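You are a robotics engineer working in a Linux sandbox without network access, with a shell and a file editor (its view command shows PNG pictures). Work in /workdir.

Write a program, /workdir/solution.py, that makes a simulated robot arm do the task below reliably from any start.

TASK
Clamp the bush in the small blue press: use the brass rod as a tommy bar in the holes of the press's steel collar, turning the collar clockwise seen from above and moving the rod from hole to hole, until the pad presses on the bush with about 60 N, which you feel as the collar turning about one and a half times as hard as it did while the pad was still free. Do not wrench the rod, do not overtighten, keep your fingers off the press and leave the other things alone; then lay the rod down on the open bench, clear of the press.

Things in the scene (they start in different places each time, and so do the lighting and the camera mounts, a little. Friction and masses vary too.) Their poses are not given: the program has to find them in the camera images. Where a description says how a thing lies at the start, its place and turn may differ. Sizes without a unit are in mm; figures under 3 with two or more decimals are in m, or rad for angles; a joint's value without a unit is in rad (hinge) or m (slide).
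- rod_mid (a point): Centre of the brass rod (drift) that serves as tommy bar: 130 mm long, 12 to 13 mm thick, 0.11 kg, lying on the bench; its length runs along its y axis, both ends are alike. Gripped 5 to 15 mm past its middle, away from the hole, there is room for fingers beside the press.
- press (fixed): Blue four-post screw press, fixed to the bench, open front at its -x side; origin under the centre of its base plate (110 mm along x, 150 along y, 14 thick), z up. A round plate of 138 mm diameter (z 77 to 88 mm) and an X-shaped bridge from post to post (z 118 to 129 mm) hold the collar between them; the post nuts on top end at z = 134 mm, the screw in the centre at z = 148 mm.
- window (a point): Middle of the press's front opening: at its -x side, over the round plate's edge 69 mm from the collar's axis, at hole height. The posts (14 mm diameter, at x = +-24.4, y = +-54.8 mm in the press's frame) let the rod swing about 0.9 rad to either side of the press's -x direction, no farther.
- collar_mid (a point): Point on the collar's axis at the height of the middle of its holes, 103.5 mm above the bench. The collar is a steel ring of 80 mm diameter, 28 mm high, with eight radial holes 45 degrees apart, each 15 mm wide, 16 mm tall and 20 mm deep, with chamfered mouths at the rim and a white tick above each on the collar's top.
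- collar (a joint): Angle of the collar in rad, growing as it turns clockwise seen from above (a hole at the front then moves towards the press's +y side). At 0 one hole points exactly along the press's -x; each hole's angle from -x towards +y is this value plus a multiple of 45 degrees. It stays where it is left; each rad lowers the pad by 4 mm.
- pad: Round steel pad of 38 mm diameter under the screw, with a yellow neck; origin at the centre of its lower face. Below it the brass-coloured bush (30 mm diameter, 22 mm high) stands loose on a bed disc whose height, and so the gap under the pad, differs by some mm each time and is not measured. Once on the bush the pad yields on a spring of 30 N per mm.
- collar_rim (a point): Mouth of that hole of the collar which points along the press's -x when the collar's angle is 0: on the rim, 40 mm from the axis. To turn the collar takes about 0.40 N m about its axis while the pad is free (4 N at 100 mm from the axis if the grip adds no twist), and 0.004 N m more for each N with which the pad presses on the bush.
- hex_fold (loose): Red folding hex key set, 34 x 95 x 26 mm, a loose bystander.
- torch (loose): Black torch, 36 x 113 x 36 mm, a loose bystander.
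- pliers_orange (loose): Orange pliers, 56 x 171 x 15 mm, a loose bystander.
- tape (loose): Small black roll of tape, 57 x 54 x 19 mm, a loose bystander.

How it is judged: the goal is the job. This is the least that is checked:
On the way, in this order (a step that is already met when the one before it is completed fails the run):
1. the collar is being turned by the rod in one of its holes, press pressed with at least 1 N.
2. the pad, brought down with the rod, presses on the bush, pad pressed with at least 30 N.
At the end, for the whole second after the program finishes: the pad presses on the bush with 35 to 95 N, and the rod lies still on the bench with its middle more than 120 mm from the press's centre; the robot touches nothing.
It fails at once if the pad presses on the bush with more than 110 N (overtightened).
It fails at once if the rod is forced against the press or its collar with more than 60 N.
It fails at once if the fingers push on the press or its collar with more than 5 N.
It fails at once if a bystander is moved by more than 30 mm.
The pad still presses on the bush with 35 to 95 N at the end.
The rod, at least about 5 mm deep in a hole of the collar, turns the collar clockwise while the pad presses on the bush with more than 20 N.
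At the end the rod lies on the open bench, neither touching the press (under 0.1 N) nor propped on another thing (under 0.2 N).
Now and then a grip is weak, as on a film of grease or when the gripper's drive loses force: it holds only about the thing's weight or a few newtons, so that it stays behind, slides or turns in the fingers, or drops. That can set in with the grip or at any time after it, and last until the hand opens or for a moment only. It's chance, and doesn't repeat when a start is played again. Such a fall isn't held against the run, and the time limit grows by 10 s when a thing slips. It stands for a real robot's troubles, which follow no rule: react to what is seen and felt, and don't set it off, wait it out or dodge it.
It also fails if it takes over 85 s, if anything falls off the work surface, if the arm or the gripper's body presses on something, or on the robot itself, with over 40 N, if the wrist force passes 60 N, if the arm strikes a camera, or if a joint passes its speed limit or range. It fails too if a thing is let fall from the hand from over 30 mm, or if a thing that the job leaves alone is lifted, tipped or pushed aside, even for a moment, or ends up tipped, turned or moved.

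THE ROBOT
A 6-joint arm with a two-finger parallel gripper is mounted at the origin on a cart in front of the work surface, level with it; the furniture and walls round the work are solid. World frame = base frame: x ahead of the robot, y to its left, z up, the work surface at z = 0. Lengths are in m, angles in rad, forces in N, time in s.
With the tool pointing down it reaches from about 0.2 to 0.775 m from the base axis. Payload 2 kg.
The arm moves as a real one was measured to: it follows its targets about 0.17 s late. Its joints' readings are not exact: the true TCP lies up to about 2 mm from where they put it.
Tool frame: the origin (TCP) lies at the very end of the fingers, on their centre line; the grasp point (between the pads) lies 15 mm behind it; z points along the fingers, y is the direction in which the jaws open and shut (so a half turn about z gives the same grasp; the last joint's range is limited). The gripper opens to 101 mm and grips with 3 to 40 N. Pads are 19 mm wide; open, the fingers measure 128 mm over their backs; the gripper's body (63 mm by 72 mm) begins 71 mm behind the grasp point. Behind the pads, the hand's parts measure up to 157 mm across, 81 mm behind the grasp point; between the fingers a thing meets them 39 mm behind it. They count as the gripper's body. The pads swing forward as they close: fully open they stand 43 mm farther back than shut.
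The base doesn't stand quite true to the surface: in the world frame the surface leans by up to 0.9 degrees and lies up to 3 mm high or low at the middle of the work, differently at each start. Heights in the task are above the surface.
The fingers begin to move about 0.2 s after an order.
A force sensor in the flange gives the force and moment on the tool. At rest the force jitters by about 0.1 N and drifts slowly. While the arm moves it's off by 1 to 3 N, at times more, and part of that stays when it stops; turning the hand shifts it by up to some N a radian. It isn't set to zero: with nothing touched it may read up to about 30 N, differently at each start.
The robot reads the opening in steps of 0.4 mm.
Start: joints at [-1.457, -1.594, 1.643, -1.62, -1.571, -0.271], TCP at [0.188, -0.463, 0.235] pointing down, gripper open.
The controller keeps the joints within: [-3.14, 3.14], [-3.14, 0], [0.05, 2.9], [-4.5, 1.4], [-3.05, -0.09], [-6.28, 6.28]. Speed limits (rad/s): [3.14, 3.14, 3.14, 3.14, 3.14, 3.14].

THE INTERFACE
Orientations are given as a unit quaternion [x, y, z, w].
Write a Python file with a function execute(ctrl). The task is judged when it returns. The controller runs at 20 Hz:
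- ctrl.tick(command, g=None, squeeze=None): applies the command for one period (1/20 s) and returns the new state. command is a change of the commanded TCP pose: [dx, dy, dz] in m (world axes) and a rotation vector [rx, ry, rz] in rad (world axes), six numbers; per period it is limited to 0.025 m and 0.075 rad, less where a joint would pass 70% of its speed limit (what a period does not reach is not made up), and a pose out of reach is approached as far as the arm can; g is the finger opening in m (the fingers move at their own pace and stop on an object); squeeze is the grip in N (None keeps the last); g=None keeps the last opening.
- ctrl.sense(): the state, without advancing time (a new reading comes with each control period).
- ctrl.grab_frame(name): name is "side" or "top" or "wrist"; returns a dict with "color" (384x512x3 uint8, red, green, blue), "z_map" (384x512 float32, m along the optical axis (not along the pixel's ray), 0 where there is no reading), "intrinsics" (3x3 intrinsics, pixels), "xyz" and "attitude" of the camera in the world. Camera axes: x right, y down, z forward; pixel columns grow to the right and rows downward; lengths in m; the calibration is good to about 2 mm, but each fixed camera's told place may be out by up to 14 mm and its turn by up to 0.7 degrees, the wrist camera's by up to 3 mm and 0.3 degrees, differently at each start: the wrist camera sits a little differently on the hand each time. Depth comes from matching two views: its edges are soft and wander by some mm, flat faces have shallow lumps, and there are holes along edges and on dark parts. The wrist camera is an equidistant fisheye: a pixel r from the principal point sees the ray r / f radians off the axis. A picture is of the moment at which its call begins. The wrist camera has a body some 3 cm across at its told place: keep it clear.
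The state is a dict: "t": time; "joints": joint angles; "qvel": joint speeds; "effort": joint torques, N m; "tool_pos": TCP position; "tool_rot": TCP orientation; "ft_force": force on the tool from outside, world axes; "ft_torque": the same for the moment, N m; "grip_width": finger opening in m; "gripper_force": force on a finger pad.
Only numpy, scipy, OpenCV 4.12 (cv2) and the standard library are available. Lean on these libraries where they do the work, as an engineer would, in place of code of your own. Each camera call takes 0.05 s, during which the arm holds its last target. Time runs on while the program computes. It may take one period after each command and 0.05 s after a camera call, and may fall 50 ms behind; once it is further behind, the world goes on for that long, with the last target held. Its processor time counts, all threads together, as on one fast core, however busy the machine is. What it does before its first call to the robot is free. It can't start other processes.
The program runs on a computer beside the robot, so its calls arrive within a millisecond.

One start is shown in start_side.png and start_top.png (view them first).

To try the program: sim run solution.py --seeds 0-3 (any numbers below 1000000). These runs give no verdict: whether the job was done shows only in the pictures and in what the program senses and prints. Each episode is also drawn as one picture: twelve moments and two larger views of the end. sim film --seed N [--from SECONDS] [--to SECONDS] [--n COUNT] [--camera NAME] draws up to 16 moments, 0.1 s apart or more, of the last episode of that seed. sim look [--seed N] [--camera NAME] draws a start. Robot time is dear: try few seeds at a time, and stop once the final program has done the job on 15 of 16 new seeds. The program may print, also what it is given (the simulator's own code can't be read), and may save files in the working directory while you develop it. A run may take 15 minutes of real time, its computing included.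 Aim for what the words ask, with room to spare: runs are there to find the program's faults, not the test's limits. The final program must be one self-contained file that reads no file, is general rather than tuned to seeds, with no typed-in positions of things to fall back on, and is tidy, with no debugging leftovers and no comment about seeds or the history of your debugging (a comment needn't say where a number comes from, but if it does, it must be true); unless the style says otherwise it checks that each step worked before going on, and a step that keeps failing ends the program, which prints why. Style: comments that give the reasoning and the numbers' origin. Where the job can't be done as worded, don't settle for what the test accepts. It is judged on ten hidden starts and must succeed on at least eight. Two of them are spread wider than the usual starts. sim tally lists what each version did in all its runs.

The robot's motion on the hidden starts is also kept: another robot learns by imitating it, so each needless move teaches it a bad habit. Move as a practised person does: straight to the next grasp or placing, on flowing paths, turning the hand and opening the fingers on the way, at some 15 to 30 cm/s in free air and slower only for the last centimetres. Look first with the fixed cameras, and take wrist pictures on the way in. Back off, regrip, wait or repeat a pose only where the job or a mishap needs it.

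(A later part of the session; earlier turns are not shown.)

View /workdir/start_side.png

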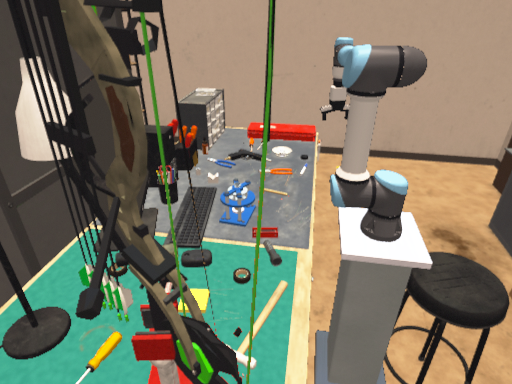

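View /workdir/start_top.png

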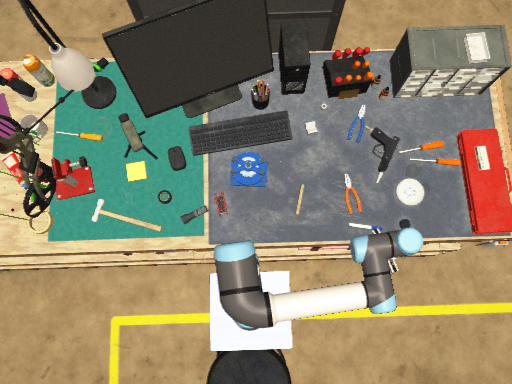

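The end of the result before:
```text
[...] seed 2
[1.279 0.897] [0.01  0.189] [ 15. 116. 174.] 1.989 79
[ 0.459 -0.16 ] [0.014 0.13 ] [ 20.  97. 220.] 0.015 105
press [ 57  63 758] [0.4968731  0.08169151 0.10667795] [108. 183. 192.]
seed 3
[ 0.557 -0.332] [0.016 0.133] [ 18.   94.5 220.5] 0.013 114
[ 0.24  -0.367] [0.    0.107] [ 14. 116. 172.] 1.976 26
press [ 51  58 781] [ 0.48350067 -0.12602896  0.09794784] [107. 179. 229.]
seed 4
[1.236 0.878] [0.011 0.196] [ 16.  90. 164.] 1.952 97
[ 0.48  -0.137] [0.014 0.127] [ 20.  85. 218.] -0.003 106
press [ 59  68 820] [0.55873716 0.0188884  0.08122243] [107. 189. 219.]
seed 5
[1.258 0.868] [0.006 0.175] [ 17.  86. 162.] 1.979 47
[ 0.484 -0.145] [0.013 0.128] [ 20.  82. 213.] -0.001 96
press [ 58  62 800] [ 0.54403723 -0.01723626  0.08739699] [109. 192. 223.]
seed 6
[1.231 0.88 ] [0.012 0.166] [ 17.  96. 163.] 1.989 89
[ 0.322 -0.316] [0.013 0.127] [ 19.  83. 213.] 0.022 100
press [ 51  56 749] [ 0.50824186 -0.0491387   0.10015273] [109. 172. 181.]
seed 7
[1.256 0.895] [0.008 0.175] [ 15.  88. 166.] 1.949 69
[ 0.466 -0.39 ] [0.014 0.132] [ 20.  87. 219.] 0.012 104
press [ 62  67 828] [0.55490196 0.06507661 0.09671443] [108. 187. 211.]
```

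```bash
cd /workdir; cat > ex1.py <<'E'
import numpy as np, pickle, cv2
from scipy.spatial.transform import Rotation as R
def rays(f,fish):
    K=f["intrinsics"];v,u=np.mgrid[:384,:512];x=(u-K[0,2])/K[0,0];y=(v-K[1,2])/K[1,1]
    if fish:
        r=np.hypot(x,y)+1e-9;k=np.tan(r)/r;x=x*k;y=y*k
    return np.stack([x,y,x*0+1],-1)@R.from_quat(f["attitude"]).as_matrix().T
def rod(f,fish,z0=0.006):
    D=rays(f,fish);G=f["xyz"]+D*((z0-f["xyz"][2])/D[...,2])[...,None]
    hsv=cv2.cvtColor(f["color"],cv2.COLOR_RGB2HSV);m=cv2.inRange(hsv,(15,50,120),(32,170,255))
    n,l,st,c=cv2.connectedComponentsWithStats(m);best=None
    for k in range(1,n):
        if 50<st[k,4]<9000:
            p=G[l==k][:,:2];e,V=np.linalg.eigh(np.cov(p.T));sz=np.sqrt(12*abs(e))
            sc=abs(sz[1]-.13)+2*abs(sz[0]-.014)
            if best is None or sc<best[0]: best=(sc,p.mean(0),np.arctan2(V[1,1],V[0,1]),sz)
    print(best);return best[1],(best[2]+np.pi/2+.3)%np.pi-np.pi/2-.3
def down(y): return R.from_euler("xz",[np.pi,y])
def execute(ctrl):
    s=ctrl.sense();st={"p":s["tool_pos"].copy(),"R":R.from_quat(s["tool_rot"])};log=[];F=[]
    def go(p,Rt,T,g=None,sq=None):
        p0,R0=st["p"].copy(),st["R"];w=(Rt*R0.inv()).as_rotvec();n=int(T*20)
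        for i in range(1,n+1):
            u=i/n;u=u*u*(3-2*u);pp=p0+(np.array(p)-p0)*u;RR=R.from_rotvec(w*u)*R0
            s=ctrl.tick(np.r_[pp-st["p"],(RR*st["R"].inv()).as_rotvec()],g,sq);s["cmd"]=pp;log.append(s);st["p"]=pp;st["R"]=RR
    def wait(T,g=None,sq=None): go(st["p"],st["R"],T,g,sq)
    def snap(n="wrist"):
        s=ctrl.sense();f=ctrl.grab_frame(n);f["s"]=s;F.append(f);return f
    f=snap("top");c,y=rod(f,0)
    P=rays(f,0)*f["z_map"][...,None]+f["xyz"];hsv=cv2.cvtColor(f["color"],cv2.COLOR_RGB2HSV)
    n,l,sa,_=cv2.connectedComponentsWithStats(cv2.inRange(hsv,(98,130,70),(118,255,255)));k=1+sa[1:,4].argmax()
    pc=np.median(P[(l==k)&(P[...,2]>.06)&(P[...,2]<.2)],0)
    go([*c,.09],down(y),2,0.04);wait(.4);f=snap()
    P=rays(f,1)*f["z_map"][...,None]+f["xyz"];m=(np.linalg.norm(P[...,:2]-c,axis=-1)<.08)&(abs(P[...,2])<.02);z0=np.median(P[m][:,2]);print("z0",z0)
    c,y=rod(f,1,z0+.006);c=c-.01*np.array([np.cos(y),np.sin(y)])
    go([*c,.04],down(y),.7,0.03);wait(.4);snap();go([*c,z0+.003],down(y),.8);wait(.4);snap();wait(1,0,40);snap()
    go([*c,.12],down(y),1);wait(.4);snap()
    for r,h,yy in((.2,.16,0),(.17,.11,0),(.14,.103,0),(.14,.103,.6),(.14,.103,-.6)):
        go([pc[0]-r*np.cos(yy),pc[1]-r*np.sin(yy),h],down(yy),1.6) if yy>=0 else (go([pc[0]-r,pc[1],h],down(0),1.2),go([pc[0]-r*np.cos(yy),pc[1]-r*np.sin(yy),h],down(yy),1.2))
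        wait(.6);snap()
    pickle.dump((log,F),open("/workdir/d/ex_%d.pkl"%(abs(F[0]["xyz"][0])*1e7),"wb"))
E
sim run ex1.py --seeds 1,4; ls d pics
```

```text
seed 1: ran (20.75 s)
  peaks (forces smoothed over 0.04 s; joint_speed as a share of its limit): {'wrist_N': 9.54, 'joint_speed': 0.32}
  printed:
    (np.float64(0.006100097375908466), array([ 0.36951353, -0.22728808]), np.float64(2.316946170517288), array([0.01574708, 0.12739406]))
    z0 0.0022046199232624297
    (np.float64(0.0019112362887462979), array([ 0.38656838, -0.25053021]), np.float64(2.3361790330239245), array([0.01457383, 0.12923642]))
seed 4: ran (20.75 s)
  peaks (forces smoothed over 0.04 s; joint_speed as a share of its limit): {'wrist_N': 8.81, 'joint_speed': 0.3}
  printed:
    (np.float64(0.0032220194731487073), array([ 0.47913432, -0.13665221]), np.float64(2.293568237259651), array([0.0142472 , 0.12727238]))
    z0 0.0013783521830504075
    (np.float64(0.002605993361453854), array([ 0.49605184, -0.14362605]), np.float64(2.308277802216214), array([0.01320525, 0.12898351]))
seed 1 drawn, picture: /workdir/pics/film_10_1.png
seed 4 drawn, picture: /workdir/pics/film_10_4.png
2 run
d:
ex_1031390.pkl
ex_1067351.pkl
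s0.pkl
s1.pkl
s2.pkl
s3.pkl
s4.pkl
s5.pkl
s6.pkl
s7.pkl

pics:
film_10_1.png
film_10_4.png
```

```bash
cd /workdir; mv d/ex_1067351.pkl d/e1.pkl; mv d/ex_1031390.pkl d/e4.pkl; cat > v2.py <<'E'
from ex1 import *
log,F=pickle.load(open("d/e1.pkl","rb"))
I=[f["color"][...,::-1] for f in F[1:]];H=[]
for f in F[1:]:
    P=rays(f,1)*f["z_map"][...,None]+f["xyz"]
    h=cv2.applyColorMap(np.clip((P[...,2]+.01)/.17*255,0,255).astype(np.uint8),cv2.COLORMAP_TURBO);h[f["z_map"]==0]=0;H.append(h)
    print(f["s"]["tool_pos"],f["s"]["grip_width"],f["s"]["gripper_force"],f["s"]["ft_force"].round(2),f["s"]["ft_torque"].round(3))
I+=[H[0],H[7]]
cv2.imwrite("a.png",np.vstack([np.hstack(I[i:i+4]) for i in (0,4,8)]))
log,F4=pickle.load(open("d/e4.pkl","rb"))
cv2.imwrite("b.png",cv2.resize(np.vstack([np.hstack([I[6],I[7]]),np.hstack([F4[7]["color"][...,::-1],F4[8]["color"][...,::-1]])]),None,fx=2,fy=2,interpolation=cv2.INTER_CUBIC))
E
python3 v2.py
```

View /workdir/a.png

View /workdir/b.png

View /workdir/pics/film_10_1.png

```text
[ 0.36946795 -0.22733309  0.09002801] 0.040125 0.0 [ 3.31 -9.37 -5.22] [ 0.032  0.019 -0.014]
[ 0.37961822 -0.24328693  0.04007333] 0.03 0.0 [ 3.63 -9.03 -5.19] [ 0.021  0.019 -0.004]
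[ 0.37963846 -0.24331281  0.00524105] 0.03 0.0 [ 3.64 -9.27 -4.96] [ 0.018  0.015 -0.014]
[ 0.37993248 -0.24364644  0.00560892] 0.0105 34.56556499004364 [ 3.21 -8.76  1.89] [ 0.189  0.144 -0.012]
[ 0.37961784 -0.24328648  0.11983179] 0.0105 34.88923788070679 [ 3.17 -9.81 -6.49] [ 0.037  0.027 -0.019]
[0.2851105  0.03192296 0.15993205] 0.0105 34.899203181266785 [ 4.44 -4.37 -6.13] [ 0.009  0.084 -0.053]
[0.31509628 0.03193071 0.10993608] 0.0105 34.89863991737366 [ 4.36 -4.6  -5.99] [ 0.006  0.07  -0.052]
[0.34508701 0.03192818 0.1029262 ] 0.0105 34.898616671562195 [ 3.96 -3.99 -6.19] [ 0.015  0.071 -0.05 ]
[ 0.3695478  -0.0471017   0.10292579] 0.0105 34.90041196346283 [ 1.72 -1.01 -6.23] [-0.041  0.087 -0.023]
[0.36953362 0.11096203 0.10292008] 0.0105 34.871326088905334 [ 4.28 -8.75 -6.27] [ 0.024  0.052 -0.042]
```

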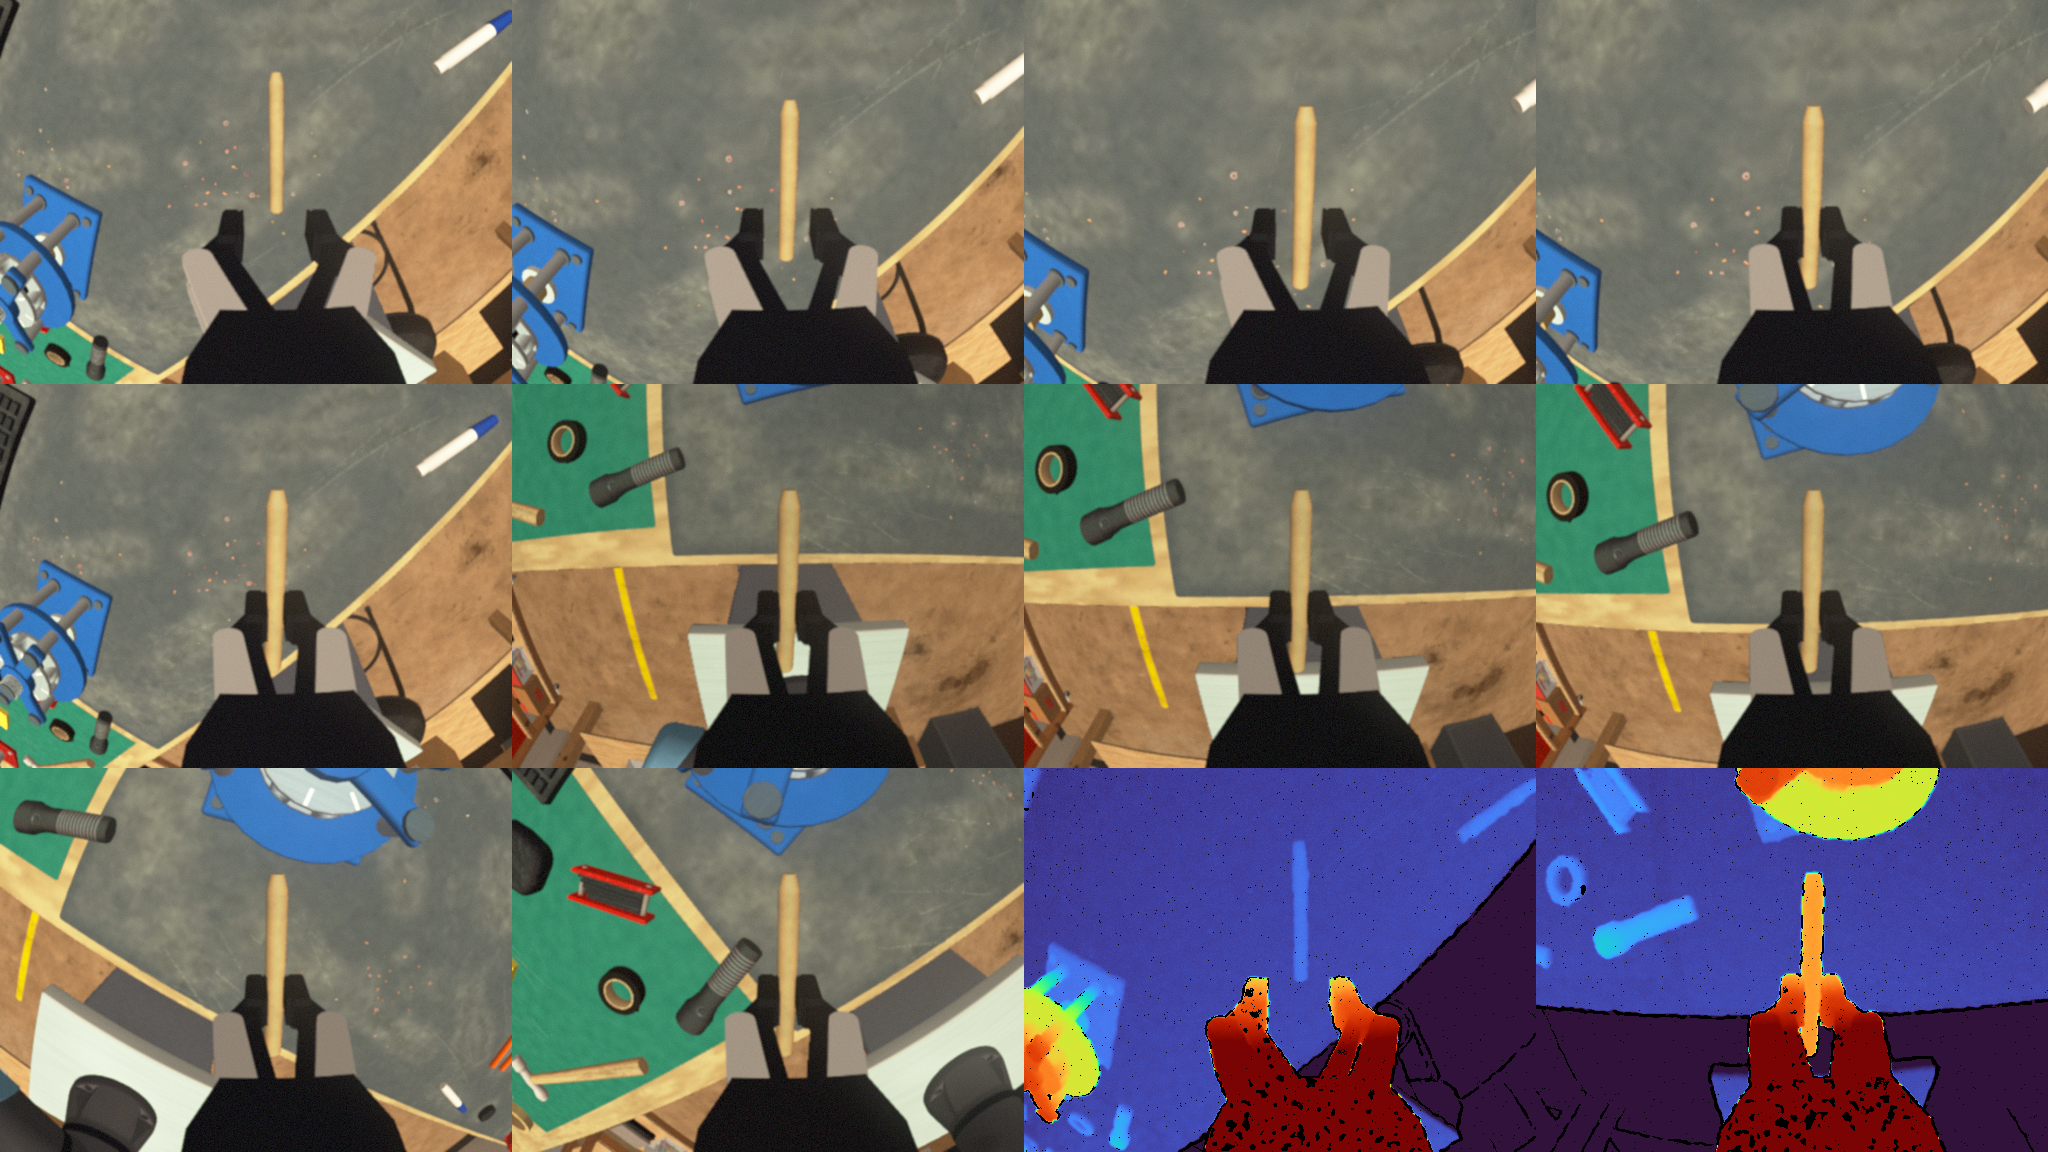

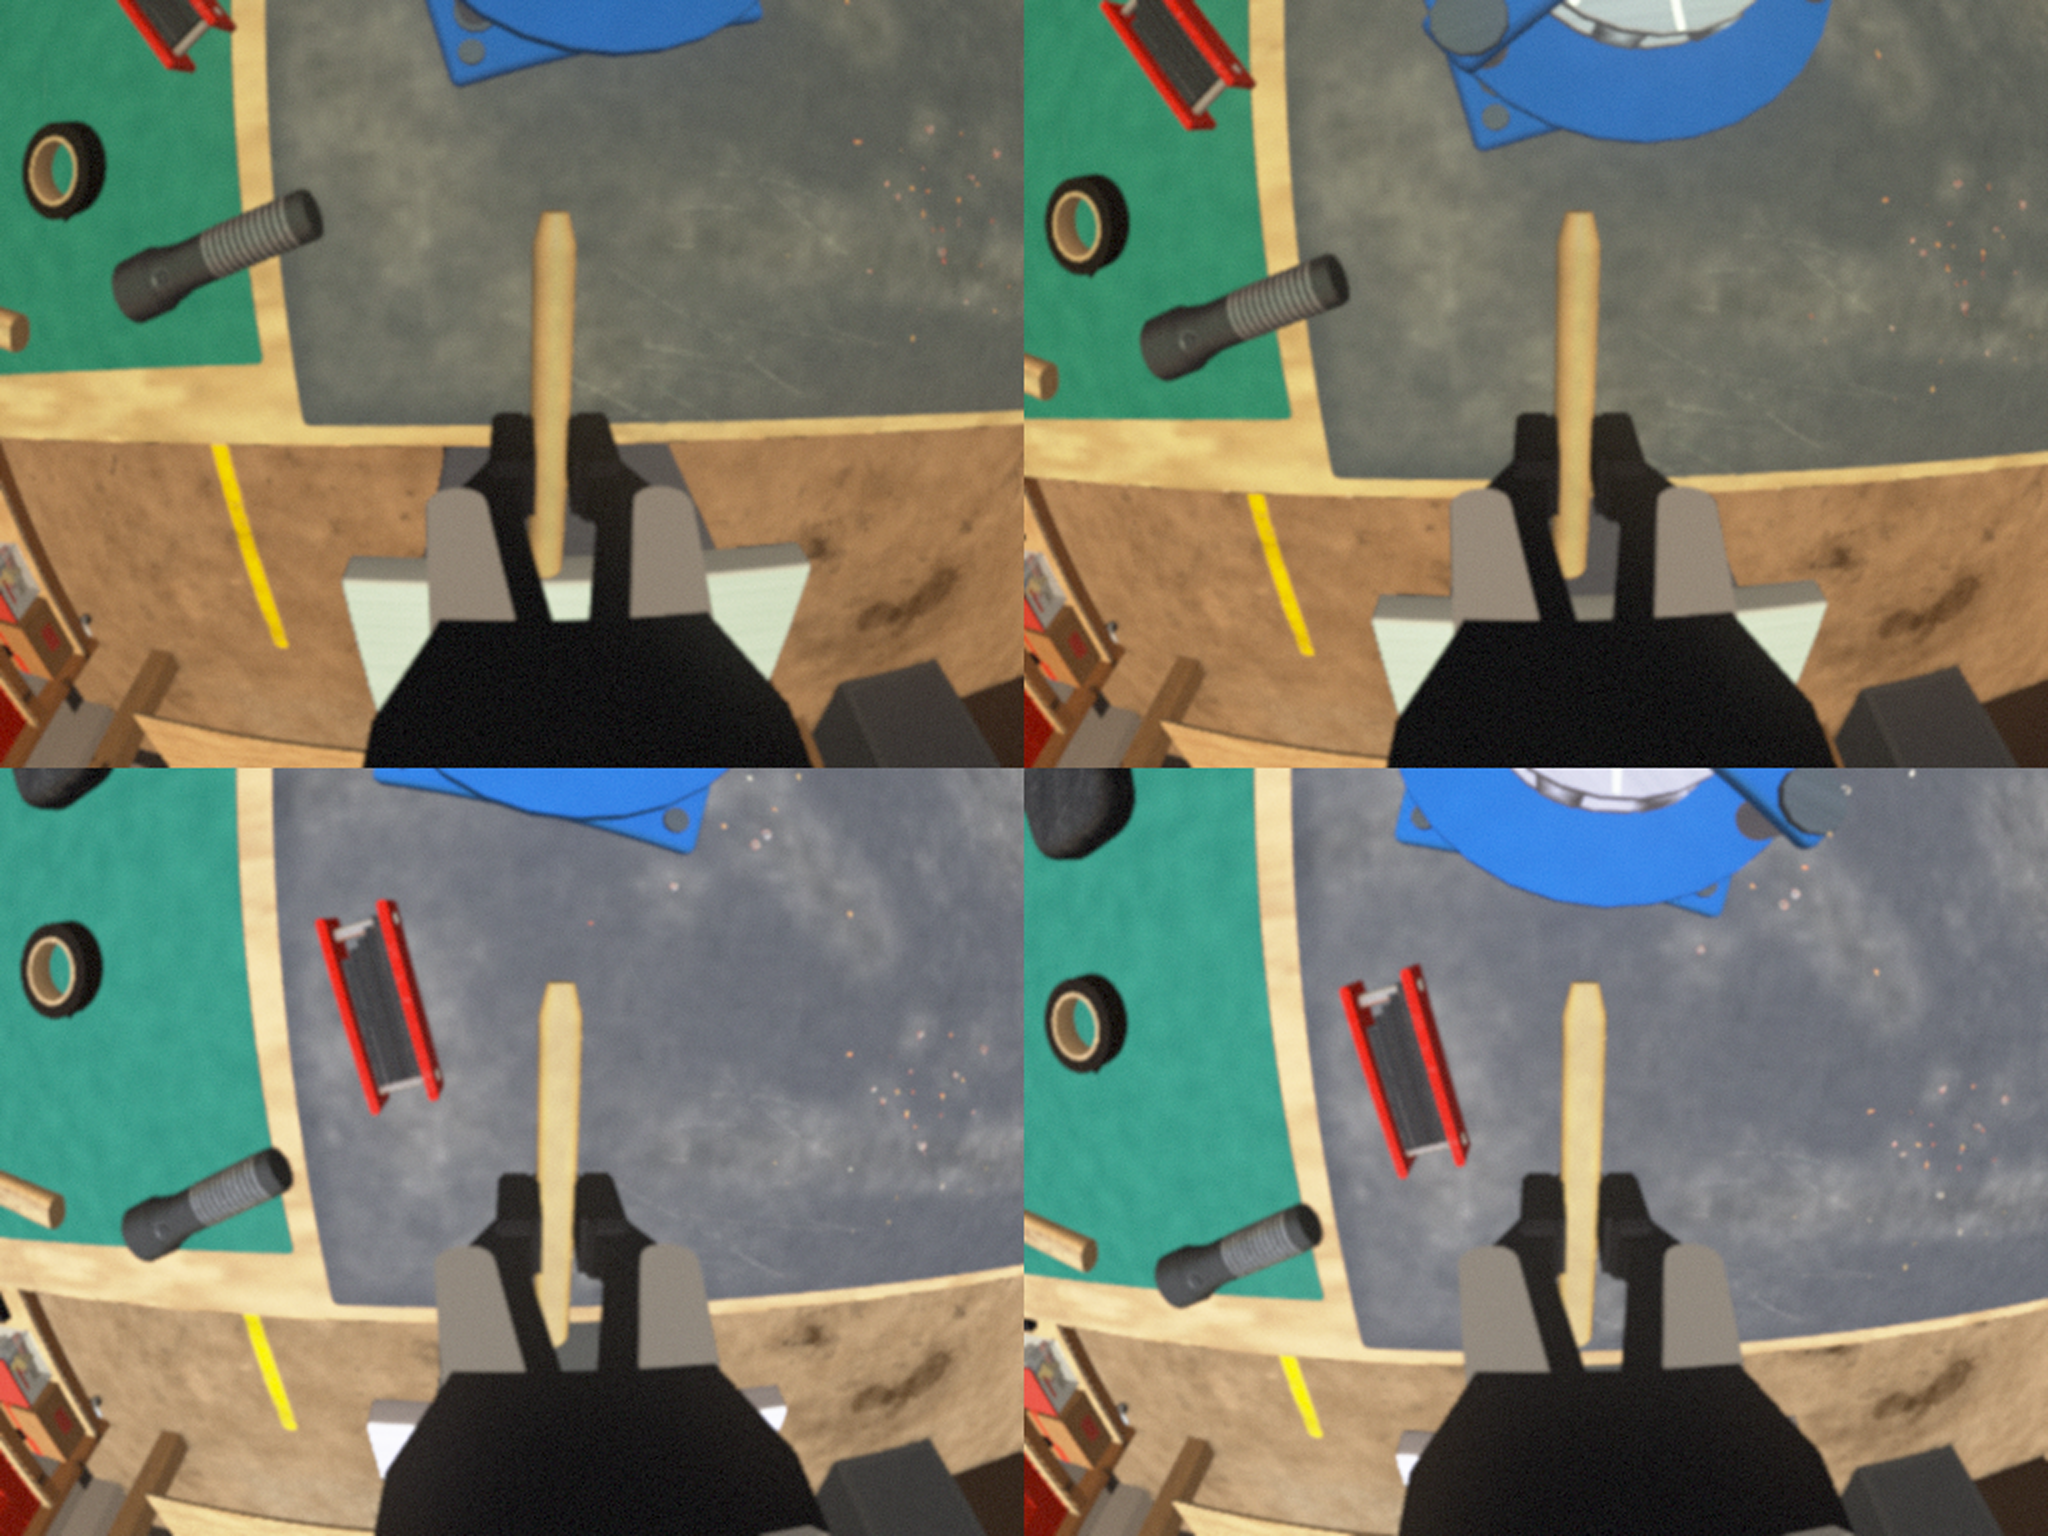

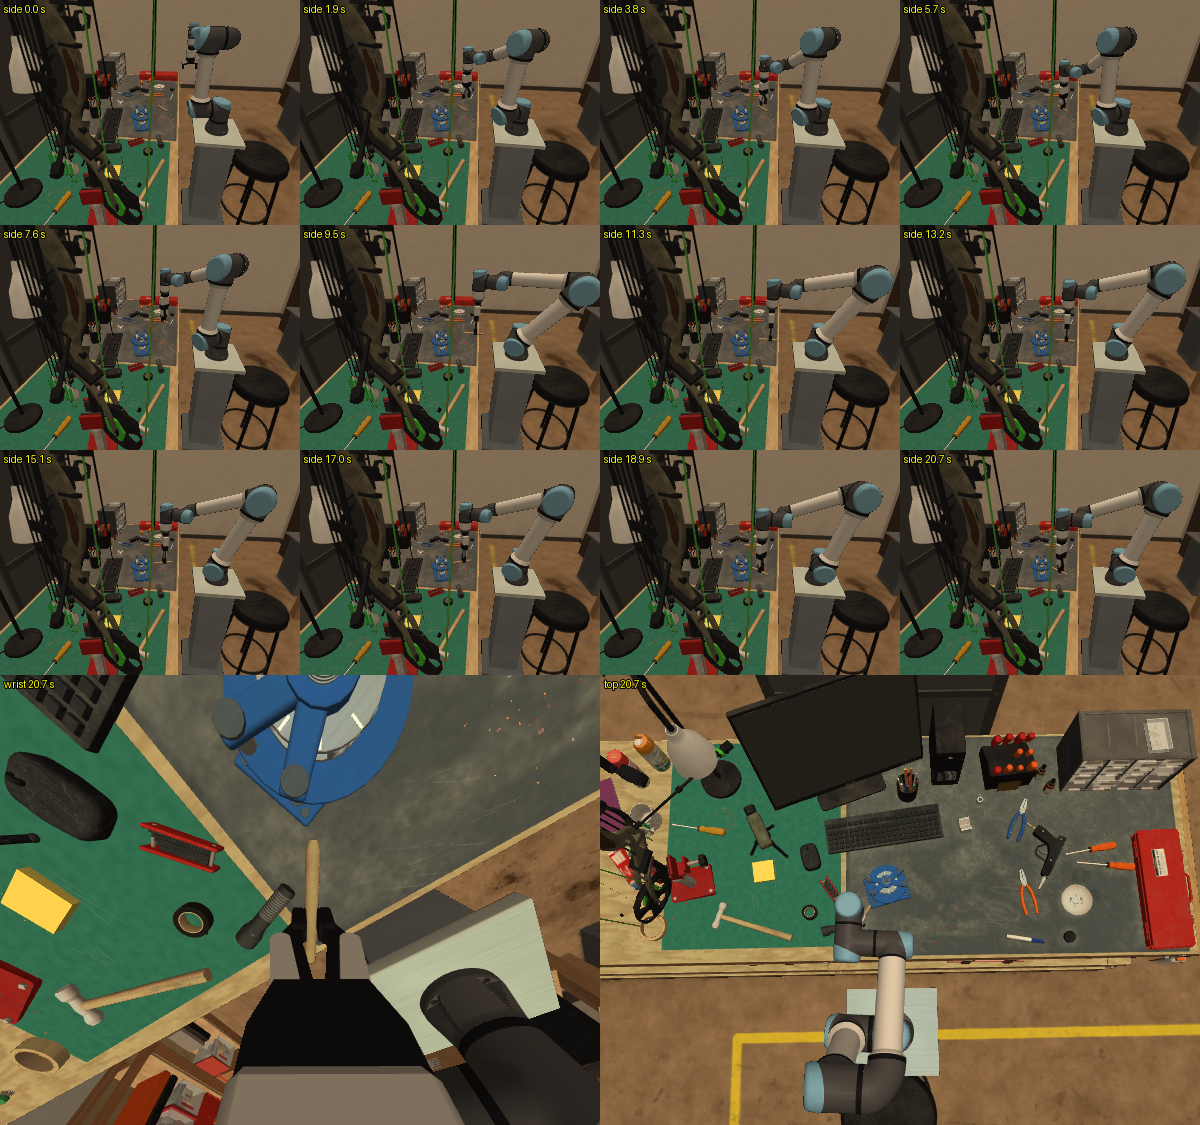

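```bash
cd /workdir; cat > v3.py <<'E'
from ex1 import *
np.set_printoptions(precision=3,suppress=True,linewidth=170)
def fk(q,d,a):
    al=[np.pi/2,0,0,np.pi/2,-np.pi/2,0];T=np.eye(4)
    for i in range(6):
        c,s,ca,sa=np.cos(q[i]),np.sin(q[i]),np.cos(al[i]),np.sin(al[i])
        T=T@np.array([[c,-s*ca,s*sa,a[i]*c],[s,c*ca,-c*sa,a[i]*s],[0,sa,ca,d[i]],[0,0,0,1]])
    return T
for e in("e1","e4"):
    log,F=pickle.load(open(f"d/{e}.pkl","rb"))
    print(fk(log[0]["joints"],[.1625,0,0,.1333,.0997,.0996],[0,-.425,-.3922,0,0,0])[:3,3],log[0]["tool_pos"])
    for f in F[3:]:
        P=rays(f,1)*f["z_map"][...,None]+f["xyz"];s=f["s"]
        Q=(P-s["tool_pos"])@R.from_quat(s["tool_rot"]).as_matrix()
        hsv=cv2.cvtColor(f["color"],cv2.COLOR_RGB2HSV);m=(cv2.erode(cv2.inRange(hsv,(15,50,120),(32,170,255)),np.ones((7,7)))>0)&(abs(Q[...,2])<.02)&(abs(Q[...,1])<.02)
        q=Q[m]*1e3
        b=(cv2.inRange(hsv,(98,130,70),(118,255,255))>0)&(abs(P[...,2]-.09)<.01)
        g=(abs(P[...,2])<.008)&(f["z_map"]<.4);A=np.c_[P[g][:,:2]-[.45,-.1],np.ones(g.sum())];co=np.linalg.lstsq(A,P[g][:,2],rcond=None)[0]
        print(np.array([np.median(q[abs(q[:,0]-x)<5][:,2]) for x in range(-40,71,10)]).round(1),np.array([np.mean(q[abs(q[:,0]-x)<5][:,1]) for x in (20,60)]).round(1),np.median(P[b][:,2]).round(4) if b.any() else 0,co*1e3)
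for s in log[::4]: print(round(s["t"],2),s["tool_pos"],(s["cmd"]-s["tool_pos"])*1e3,s["ft_force"],s["ft_torque"],s["grip_width"],round(s["gripper_force"],1))
E
python3 v3.py
```

```text
[-0.187  0.463  0.468] [ 0.188 -0.463  0.235]
[-8.8 -8.8 -8.3 -8.3 -8.4 -8.2 -8.3 -8.  -7.7 -7.9 -7.9 -6.6] [0.2 0. ] 0.088 [-11.325   1.666   1.631]
[-8.6 -8.4 -8.3 -8.4 -8.2 -7.9 -7.7 -7.6 -7.2 -7.3 -7.3 -6.2] [-2.4 -2.3] 0.088 [-11.454   1.78    1.572]
[-8.2 -8.4 -8.1 -8.3 -8.2 -8.  -7.7 -7.5 -7.3 -7.2 -7.1 -6. ] [-2.3 -2.2] 0.088 [-10.792   1.671   1.515]
[-8.6 -8.5 -8.2 -8.2 -8.2 -7.9 -7.8 -7.6 -7.3 -7.4 -7.3 -6.1] [-2.3 -2.1] 0.0807 [-10.686   1.443   0.38 ]
[-8.4 -8.4 -8.1 -8.4 -8.3 -8.  -7.7 -7.7 -7.3 -7.2 -7.3 -6.3] [-2. -2.] 0.0875 [-9.854  1.485  0.538]
[-8.6 -8.6 -8.1 -8.3 -8.2 -8.  -7.8 -7.6 -7.5 -7.5 -7.3 -6.1] [-2.2 -2. ] 0.0875 [-10.522   1.434   0.538]
[-8.5 -8.5 -8.3 -8.4 -8.  -7.8 -7.7 -7.4 -7.2 -7.4 -7.1 -6.3] [-2.3 -2.2] 0.0876 [-11.796   0.257   0.677]
[-8.5 -8.4 -8.2 -8.4 -8.3 -7.9 -7.7 -7.6 -7.3 -7.3 -7.1 -6.1] [-2.3 -2.4] 0.0875 [-9.587  1.896  0.396]
[-0.187  0.463  0.468] [ 0.188 -0.463  0.235]
[-8.7 -8.4 -8.3 -8.3 -8.4 -8.2 -8.2 -8.2 -7.9 -8.  -7.9 -6.6] [0.1 0.1] 0.0873 [-5.961  0.864  1.569]
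[-8.3 -8.2 -8.3 -8.1 -8.  -7.9 -7.8 -7.7 -7.4 -7.5 -7.5 -6.3] [-0.7 -0.7] 0.0872 [-5.992  0.905  1.514]
[-8.2 -8.3 -8.2 -8.3 -8.1 -8.  -7.9 -7.6 -7.4 -7.5 -7.5 -6.3] [-0.7 -0.7] 0.0874 [-6.712  0.464  1.622]
[-8.1 -8.1 -8.3 -8.3 -8.  -7.9 -7.9 -7.8 -7.5 -7.4 -7.4 -6.3] [-0.7 -0.8] 0 [-8.936 -0.18   0.852]
[-8.1 -8.2 -8.1 -8.4 -8.2 -8.1 -7.7 -8.  -7.5 -7.4 -7.5 -6.2] [-0.8 -0.7] 0.0869 [-8.86  -0.155  0.902]
[-8.2 -8.1 -8.3 -8.1 -8.2 -8.  -7.8 -7.8 -7.5 -7.5 -7.5 -6.4] [-0.7 -0.7] 0.0871 [-9.222 -0.166  0.964]
[-8.1 -8.3 -8.3 -8.2 -8.1 -8.  -7.7 -7.8 -7.5 -7.4 -7.5 -6.2] [-0.7 -0.7] 0.0872 [-8.595 -1.491  1.271]
[-8.1 -8.3 -8.  -8.2 -8.2 -8.1 -7.9 -7.7 -7.4 -7.7 -7.4 -6.3] [-0.5 -0.7] 0.087 [-6.575  0.64   0.68 ]
0.1 [ 0.188 -0.463  0.235] [ 0.532  0.595 -0.267] [-14.219  -1.286  -4.22 ] [-0.077  0.392  0.109] 0.100875 0.0
0.3 [ 0.191 -0.46   0.233] [ 9.31  10.476 -4.581] [-13.923  -2.296  -3.801] [-0.129  0.43   0.104] 0.09825 0.0
0.5 [ 0.206 -0.443  0.226] [19.137 21.756 -9.567] [-14.135  -1.48   -3.937] [-0.12   0.43   0.104] 0.07875 0.0
0.7 [ 0.234 -0.413  0.212] [ 26.466  30.459 -13.395] [-14.523  -1.867  -4.069] [-0.103  0.414  0.101] 0.04725 0.0
0.9 [ 0.27  -0.373  0.195] [ 31.072  36.151 -15.849] [-12.675  -1.15   -4.474] [-0.085  0.393  0.097] 0.040125 0.0
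1.1 [ 0.311 -0.327  0.174] [ 33.05   38.776 -16.912] [-13.22   -1.483  -3.508] [-0.091  0.383  0.085] 0.040125 0.0
1.3 [ 0.354 -0.278  0.152] [ 32.459  38.246 -16.606] [-13.327  -1.294  -3.992] [-0.062  0.363  0.072] 0.040125 0.0
1.5 [ 0.396 -0.232  0.132] [ 29.278  34.512 -15.008] [-12.391  -2.084  -5.603] [-0.056  0.33   0.082] 0.040125 0.0
1.7 [ 0.432 -0.191  0.114] [ 23.453  27.499 -12.004] [-12.97   -2.054  -4.779] [-0.027  0.304  0.062] 0.040125 0.0
1.9 [ 0.46  -0.159  0.1  ] [14.895 17.299 -7.578] [-12.458  -1.538  -3.997] [-0.002  0.297  0.07 ] 0.040125 0.0
2.1 [ 0.475 -0.141  0.092] [ 4.085  4.636 -2.004] [-12.64   -2.077  -4.078] [-0.006  0.283  0.06 ] 0.040125 0.0
2.3 [ 0.479 -0.137  0.09 ] [ 0.428  0.445 -0.183] [-13.282  -1.969  -4.318] [-0.06   0.343  0.068] 0.040125 0.0
2.55 [ 0.479 -0.137  0.09 ] [ 0.172  0.029 -0.732] [-13.122  -2.051  -4.04 ] [-0.077  0.353  0.053] 0.040125 0.0
2.75 [ 0.48  -0.137  0.086] [  2.019   0.164 -10.606] [-13.052  -1.991  -3.6  ] [-0.064  0.355  0.056] 0.034875 0.0
2.95 [ 0.483 -0.137  0.07 ] [  3.057   0.223 -15.79 ] [-12.795  -1.588  -3.893] [-0.078  0.337  0.049] 0.03 0.0
3.15 [ 0.487 -0.136  0.051] [  2.137   0.116 -10.526] [-12.684  -1.867  -3.981] [-0.066  0.337  0.058] 0.03 0.0
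3.35 [ 0.489 -0.136  0.041] [ 0.413 -0.032 -1.479] [-12.226  -1.688  -3.81 ] [-0.063  0.328  0.052] 0.03 0.0
3.55 [ 0.489 -0.136  0.04 ] [ 0.055 -0.005 -0.131] [-12.278  -2.148  -4.047] [-0.072  0.335  0.056] 0.03 0.0
3.8 [ 0.489 -0.136  0.04 ] [-0.028  0.024 -2.938] [-12.455  -2.172  -3.713] [-0.072  0.33   0.056] 0.03 0.0
4.0 [ 0.489 -0.136  0.034] [-0.062  0.038 -8.469] [-12.731  -2.566  -4.166] [-0.073  0.351  0.061] 0.03 0.0
4.2 [ 0.489 -0.136  0.022] [-0.05   0.03  -9.823] [-12.419  -2.496  -4.18 ] [-0.092  0.338  0.053] 0.03 0.0
4.4 [ 0.489 -0.136  0.011] [ 0.016 -0.002 -6.061] [-12.855  -2.145  -4.14 ] [-0.065  0.35   0.056] 0.03 0.0
4.6 [ 0.489 -0.136  0.005] [ 0.069 -0.027 -0.828] [-12.781  -2.028  -4.389] [-0.073  0.34   0.063] 0.03 0.0
4.8 [ 0.489 -0.136  0.004] [ 0.01   0.002 -0.078] [-12.738  -2.337  -4.08 ] [-0.071  0.336  0.054] 0.03 0.0
5.05 [ 0.489 -0.136  0.004] [0.007 0.003 0.   ] [-12.541  -2.254  -4.109] [-0.069  0.338  0.058] 0.03 0.0
5.25 [ 0.489 -0.136  0.004] [ 0.009  0.025 -0.008] [-11.893   2.838   9.628] [1.124 0.487 0.015] 0.012375 9.1
5.45 [ 0.49  -0.136  0.005] [-0.311  0.149 -0.379] [-13.135  -1.549   1.736] [0.108 0.517 0.033] 0.010875000000000001 35.1
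5.65 [ 0.49  -0.136  0.005] [-0.316  0.146 -0.38 ] [-12.829  -1.698   1.84 ] [0.1   0.513 0.053] 0.010875000000000001 35.1
5.85 [ 0.49  -0.136  0.005] [-0.316  0.152 -0.386] [-13.105  -1.586   2.103] [0.099 0.527 0.049] 0.010875000000000001 35.1
6.1 [ 0.489 -0.136  0.005] [ 0.061 -0.033  6.22 ] [-12.696  -2.071  -5.691] [-0.071  0.353  0.063] 0.010875000000000001 34.8
6.3 [ 0.489 -0.136  0.017] [ 0.182 -0.088 19.591] [-13.132  -2.532  -5.797] [-0.076  0.353  0.069] 0.010875000000000001 34.8
6.5 [ 0.489 -0.136  0.045] [-0.059  0.049 26.218] [-12.815  -1.941  -5.855] [-0.078  0.348  0.067] 0.010875000000000001 34.8
6.7 [ 0.49  -0.136  0.078] [-0.245  0.136 24.259] [-12.417  -2.734  -5.777] [-0.081  0.34   0.059] 0.010875000000000001 34.8
6.9 [ 0.49  -0.136  0.106] [-0.238  0.131 13.571] [-12.094  -2.008  -4.923] [-0.086  0.34   0.063] 0.010875000000000001 34.8
7.1 [ 0.489 -0.136  0.118] [-0.101  0.061  1.919] [-12.818  -2.485  -5.057] [-0.074  0.338  0.064] 0.010875000000000001 34.8
7.3 [ 0.489 -0.136  0.12 ] [ 0.042 -0.024  0.255] [-12.121  -2.287  -5.381] [-0.072  0.328  0.05 ] 0.010875000000000001 34.8
7.55 [ 0.489 -0.136  0.12 ] [-2.659  3.701  1.002] [-12.189  -2.468  -5.351] [-0.118  0.301  0.051] 0.010875000000000001 34.8
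7.75 [ 0.483 -0.128  0.122] [-9.212 12.614  3.125] [-11.826  -2.765  -5.624] [-0.128  0.293  0.055] 0.010875000000000001 34.8
7.95 [ 0.47  -0.109  0.126] [-14.439  19.552   4.675] [-12.04   -1.761  -5.558] [-0.128  0.294  0.038] 0.010875000000000001 34.8
8.15 [ 0.45  -0.083  0.133] [-17.468  23.465   5.491] [-11.38   -4.076  -4.898] [-0.102  0.286  0.027] 0.010875000000000001 34.8
8.35 [ 0.428 -0.052  0.14 ] [-18.201  24.287   5.63 ] [-10.807  -2.62   -5.425] [-0.092  0.269  0.013] 0.010875000000000001 34.8
8.55 [ 0.405 -0.022  0.147] [-16.597  22.036   5.111] [-10.911  -3.344  -5.752] [-0.058  0.284 -0.004] 0.010875000000000001 34.8
8.75 [0.385 0.005 0.153] [-12.639  16.746   3.907] [-9.754 -3.018 -5.896] [-0.038  0.289 -0.014] 0.010875000000000001 34.8
8.95 [0.371 0.024 0.158] [-6.371  8.398  1.935] [-8.731 -2.51  -5.102] [-0.008  0.301 -0.017] 0.010875000000000001 34.8
9.15 [0.366 0.032 0.16 ] [-0.866  1.145  0.288] [-8.826 -2.664 -4.799] [-0.031  0.265 -0.034] 0.010875000000000001 34.8
9.35 [0.365 0.033 0.16 ] [-0.025  0.087  0.092] [-9.179 -3.218 -5.034] [-0.066  0.243 -0.032] 0.010875000000000001 34.8
9.55 [0.365 0.033 0.16 ] [ 0.058 -0.005  0.073] [-8.761 -3.27  -5.054] [-0.076  0.244 -0.024] 0.010875000000000001 34.8
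9.8 [0.365 0.033 0.16 ] [ 0.719 -0.012 -1.03 ] [-8.912 -3.388 -4.936] [-0.077  0.246 -0.027] 0.010875000000000001 34.8
10.0 [0.366 0.033 0.158] [ 2.267 -0.009 -3.671] [-9.206 -3.41  -4.987] [-0.068  0.255 -0.042] 0.010875000000000001 34.8
10.2 [0.369 0.033 0.152] [ 3.508 -0.006 -5.745] [-9.032 -2.358 -4.777] [-0.059  0.256 -0.037] 0.010875000000000001 34.8
10.4 [0.374 0.033 0.144] [ 4.219 -0.002 -6.925] [-9.385 -2.741 -5.009] [-0.071  0.262 -0.025] 0.010875000000000001 34.8
10.6 [0.379 0.033 0.135] [ 4.381 -0.004 -7.187] [-9.091 -3.138 -5.367] [-0.061  0.25  -0.037] 0.010875000000000001 34.8
10.8 [0.385 0.033 0.126] [ 4.009 -0.007 -6.521] [-8.796 -3.499 -5.138] [-0.073  0.233 -0.037] 0.010875000000000001 34.8
11.0 [0.39  0.033 0.118] [ 3.084 -0.015 -4.933] [-8.741 -2.856 -5.2  ] [-0.072  0.247 -0.033] 0.010875000000000001 34.8
11.2 [0.393 0.033 0.113] [ 1.612 -0.019 -2.42 ] [-9.006 -3.081 -5.318] [-0.053  0.243 -0.036] 0.010875000000000001 34.8
11.4 [0.394 0.033 0.11 ] [ 0.322 -0.024 -0.262] [-9.212 -2.75  -5.104] [-0.06   0.255 -0.028] 0.010875000000000001 34.8
11.6 [0.395 0.033 0.11 ] [ 0.107 -0.022  0.049] [-9.215 -2.916 -5.007] [-0.06   0.259 -0.037] 0.010875000000000001 34.8
11.8 [0.395 0.033 0.11 ] [ 0.083 -0.02   0.075] [-9.275 -2.807 -4.894] [-0.053  0.256 -0.034] 0.010875000000000001 34.8
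12.05 [0.395 0.033 0.11 ] [ 0.732 -0.018 -0.081] [-9.196 -2.953 -4.875] [-0.055  0.255 -0.029] 0.010875000000000001 34.8
12.25 [0.396 0.033 0.11 ] [ 2.307 -0.013 -0.457] [-8.926 -2.417 -5.44 ] [-0.056  0.261 -0.034] 0.010875000000000001 34.8
12.45 [0.399 0.033 0.109] [ 3.543 -0.018 -0.753] [-9.228 -2.994 -5.393] [-0.063  0.262 -0.04 ] 0.010875000000000001 34.8
12.65 [0.404 0.033 0.108] [ 4.259 -0.012 -0.919] [-8.872 -2.712 -4.968] [-0.062  0.263 -0.037] 0.010875000000000001 34.8
12.85 [0.409 0.033 0.106] [ 4.426 -0.013 -0.955] [-9.31  -3.18  -5.218] [-0.069  0.256 -0.036] 0.010875000000000001 34.8
13.05 [0.415 0.033 0.105] [ 4.04  -0.013 -0.851] [-9.485 -2.898 -4.877] [-0.059  0.268 -0.04 ] 0.010875000000000001 34.8
13.25 [0.42  0.033 0.104] [ 3.095 -0.017 -0.624] [-9.018 -2.792 -4.954] [-0.065  0.233 -0.04 ] 0.010875000000000001 34.8
13.45 [0.423 0.033 0.103] [ 1.595 -0.013 -0.308] [-8.946 -2.884 -5.061] [-0.051  0.24  -0.041] 0.010875000000000001 34.8
13.65 [0.424 0.033 0.103] [ 0.304 -0.016  0.039] [-9.092 -2.881 -5.268] [-0.054  0.236 -0.031] 0.010875000000000001 34.8
13.85 [0.425 0.033 0.103] [ 0.104 -0.022  0.078] [-9.131 -2.822 -5.303] [-0.067  0.241 -0.038] 0.010875000000000001 34.8
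14.05 [0.425 0.033 0.103] [ 0.077 -0.015  0.072] [-9.031 -2.941 -5.279] [-0.051  0.249 -0.034] 0.010875000000000001 34.8
14.3 [0.425 0.033 0.103] [ 0.617 -1.727  0.084] [-9.232 -2.733 -5.469] [-0.049  0.25  -0.044] 0.010875000000000001 34.8
14.5 [0.426 0.029 0.103] [ 1.901 -5.931  0.079] [-9.125 -2.867 -4.614] [-0.03   0.264 -0.043] 0.010875000000000001 34.8
14.7 [0.428 0.021 0.103] [ 2.891 -9.208  0.069] [-9.209 -2.558 -5.651] [-0.038  0.241 -0.045] 0.010875000000000001 34.8
14.9 [0.432 0.008 0.103] [  3.456 -11.09    0.114] [-7.838 -2.421 -5.941] [-0.027  0.224 -0.047] 0.010875000000000001 34.8
15.1 [ 0.437 -0.006  0.103] [  3.568 -11.511   0.076] [-7.764 -2.2   -5.623] [-0.041  0.21  -0.051] 0.010875000000000001 34.8
15.3 [ 0.441 -0.02   0.103] [  3.245 -10.469   0.071] [-6.865 -1.645 -5.476] [-0.029  0.212 -0.058] 0.010875000000000001 34.8
15.5 [ 0.445 -0.033  0.103] [ 2.491 -7.969  0.078] [-7.111 -1.873 -5.429] [-0.041  0.191 -0.061] 0.010875000000000001 34.8
15.7 [ 0.448 -0.042  0.103] [ 1.292 -3.998  0.084] [-6.984 -1.856 -5.073] [-0.028  0.197 -0.083] 0.010875000000000001 34.8
15.9 [ 0.449 -0.045  0.103] [ 0.248 -0.573  0.097] [-6.626 -1.842 -5.025] [-0.022  0.197 -0.063] 0.010875000000000001 34.8
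16.1 [ 0.449 -0.046  0.103] [ 0.098 -0.077  0.089] [-6.935 -1.624 -5.241] [-0.009  0.2   -0.062] 0.010875000000000001 34.8
16.3 [ 0.449 -0.046  0.103] [ 0.077 -0.034  0.082] [-6.782 -1.544 -5.312] [-0.005  0.193 -0.074] 0.010875000000000001 34.8
16.55 [ 0.449 -0.045  0.103] [-0.863  2.977  0.084] [-6.732 -1.982 -5.42 ] [-0.023  0.184 -0.067] 0.010875000000000001 34.8
16.75 [ 0.447 -0.039  0.103] [-2.957  9.75   0.097] [-6.606 -2.455 -5.401] [-0.055  0.177 -0.063] 0.010875000000000001 34.8
16.95 [ 0.443 -0.025  0.103] [-4.302 14.038  0.118] [-6.99  -2.208 -4.818] [-0.057  0.199 -0.047] 0.010875000000000001 34.8
17.15 [ 0.437 -0.007  0.103] [-4.669 15.017  0.077] [-7.668 -2.712 -5.237] [-0.038  0.219 -0.055] 0.010875000000000001 34.8
17.35 [0.431 0.012 0.103] [-3.944 12.554  0.035] [-8.01  -2.618 -4.845] [-0.028  0.232 -0.045] 0.010875000000000001 34.8
17.55 [0.427 0.026 0.103] [-2.058  6.66   0.058] [-8.786 -2.752 -5.265] [-0.021  0.256 -0.026] 0.010875000000000001 34.8
17.75 [0.425 0.033 0.103] [0.701 3.928 0.06 ] [-8.579 -3.553 -5.21 ] [-0.076  0.257 -0.029] 0.010875000000000001 34.8
17.95 [0.427 0.04  0.103] [3.048 9.864 0.117] [-9.053 -3.29  -5.171] [-0.112  0.266 -0.029] 0.010875000000000001 34.8
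18.15 [0.431 0.054 0.103] [ 4.375 14.157  0.066] [-9.635 -3.511 -5.041] [-0.103  0.279 -0.01 ] 0.010875000000000001 34.8
18.35 [0.437 0.072 0.103] [ 4.646 15.154  0.05 ] [-10.408  -4.231  -5.937] [-0.093  0.272  0.008] 0.010875000000000001 34.8
18.55 [0.442 0.091 0.103] [ 3.902 12.693  0.055] [-11.731  -3.548  -5.158] [-0.067  0.313  0.017] 0.010875000000000001 34.8
18.75 [0.447 0.105 0.103] [2.125 6.741 0.085] [-11.613  -2.874  -4.869] [-0.038  0.299  0.026] 0.010875000000000001 34.8
18.95 [0.449 0.111 0.103] [0.386 0.934 0.095] [-11.658  -3.21   -5.159] [-0.057  0.313  0.03 ] 0.010875000000000001 34.8
19.15 [0.449 0.112 0.103] [0.114 0.083 0.092] [-11.844  -3.135  -5.173] [-0.092  0.327  0.032] 0.010875000000000001 34.8
19.35 [0.449 0.112 0.103] [ 0.084 -0.001  0.085] [-11.796  -3.044  -5.35 ] [-0.09   0.323  0.029] 0.010875000000000001 34.8
```

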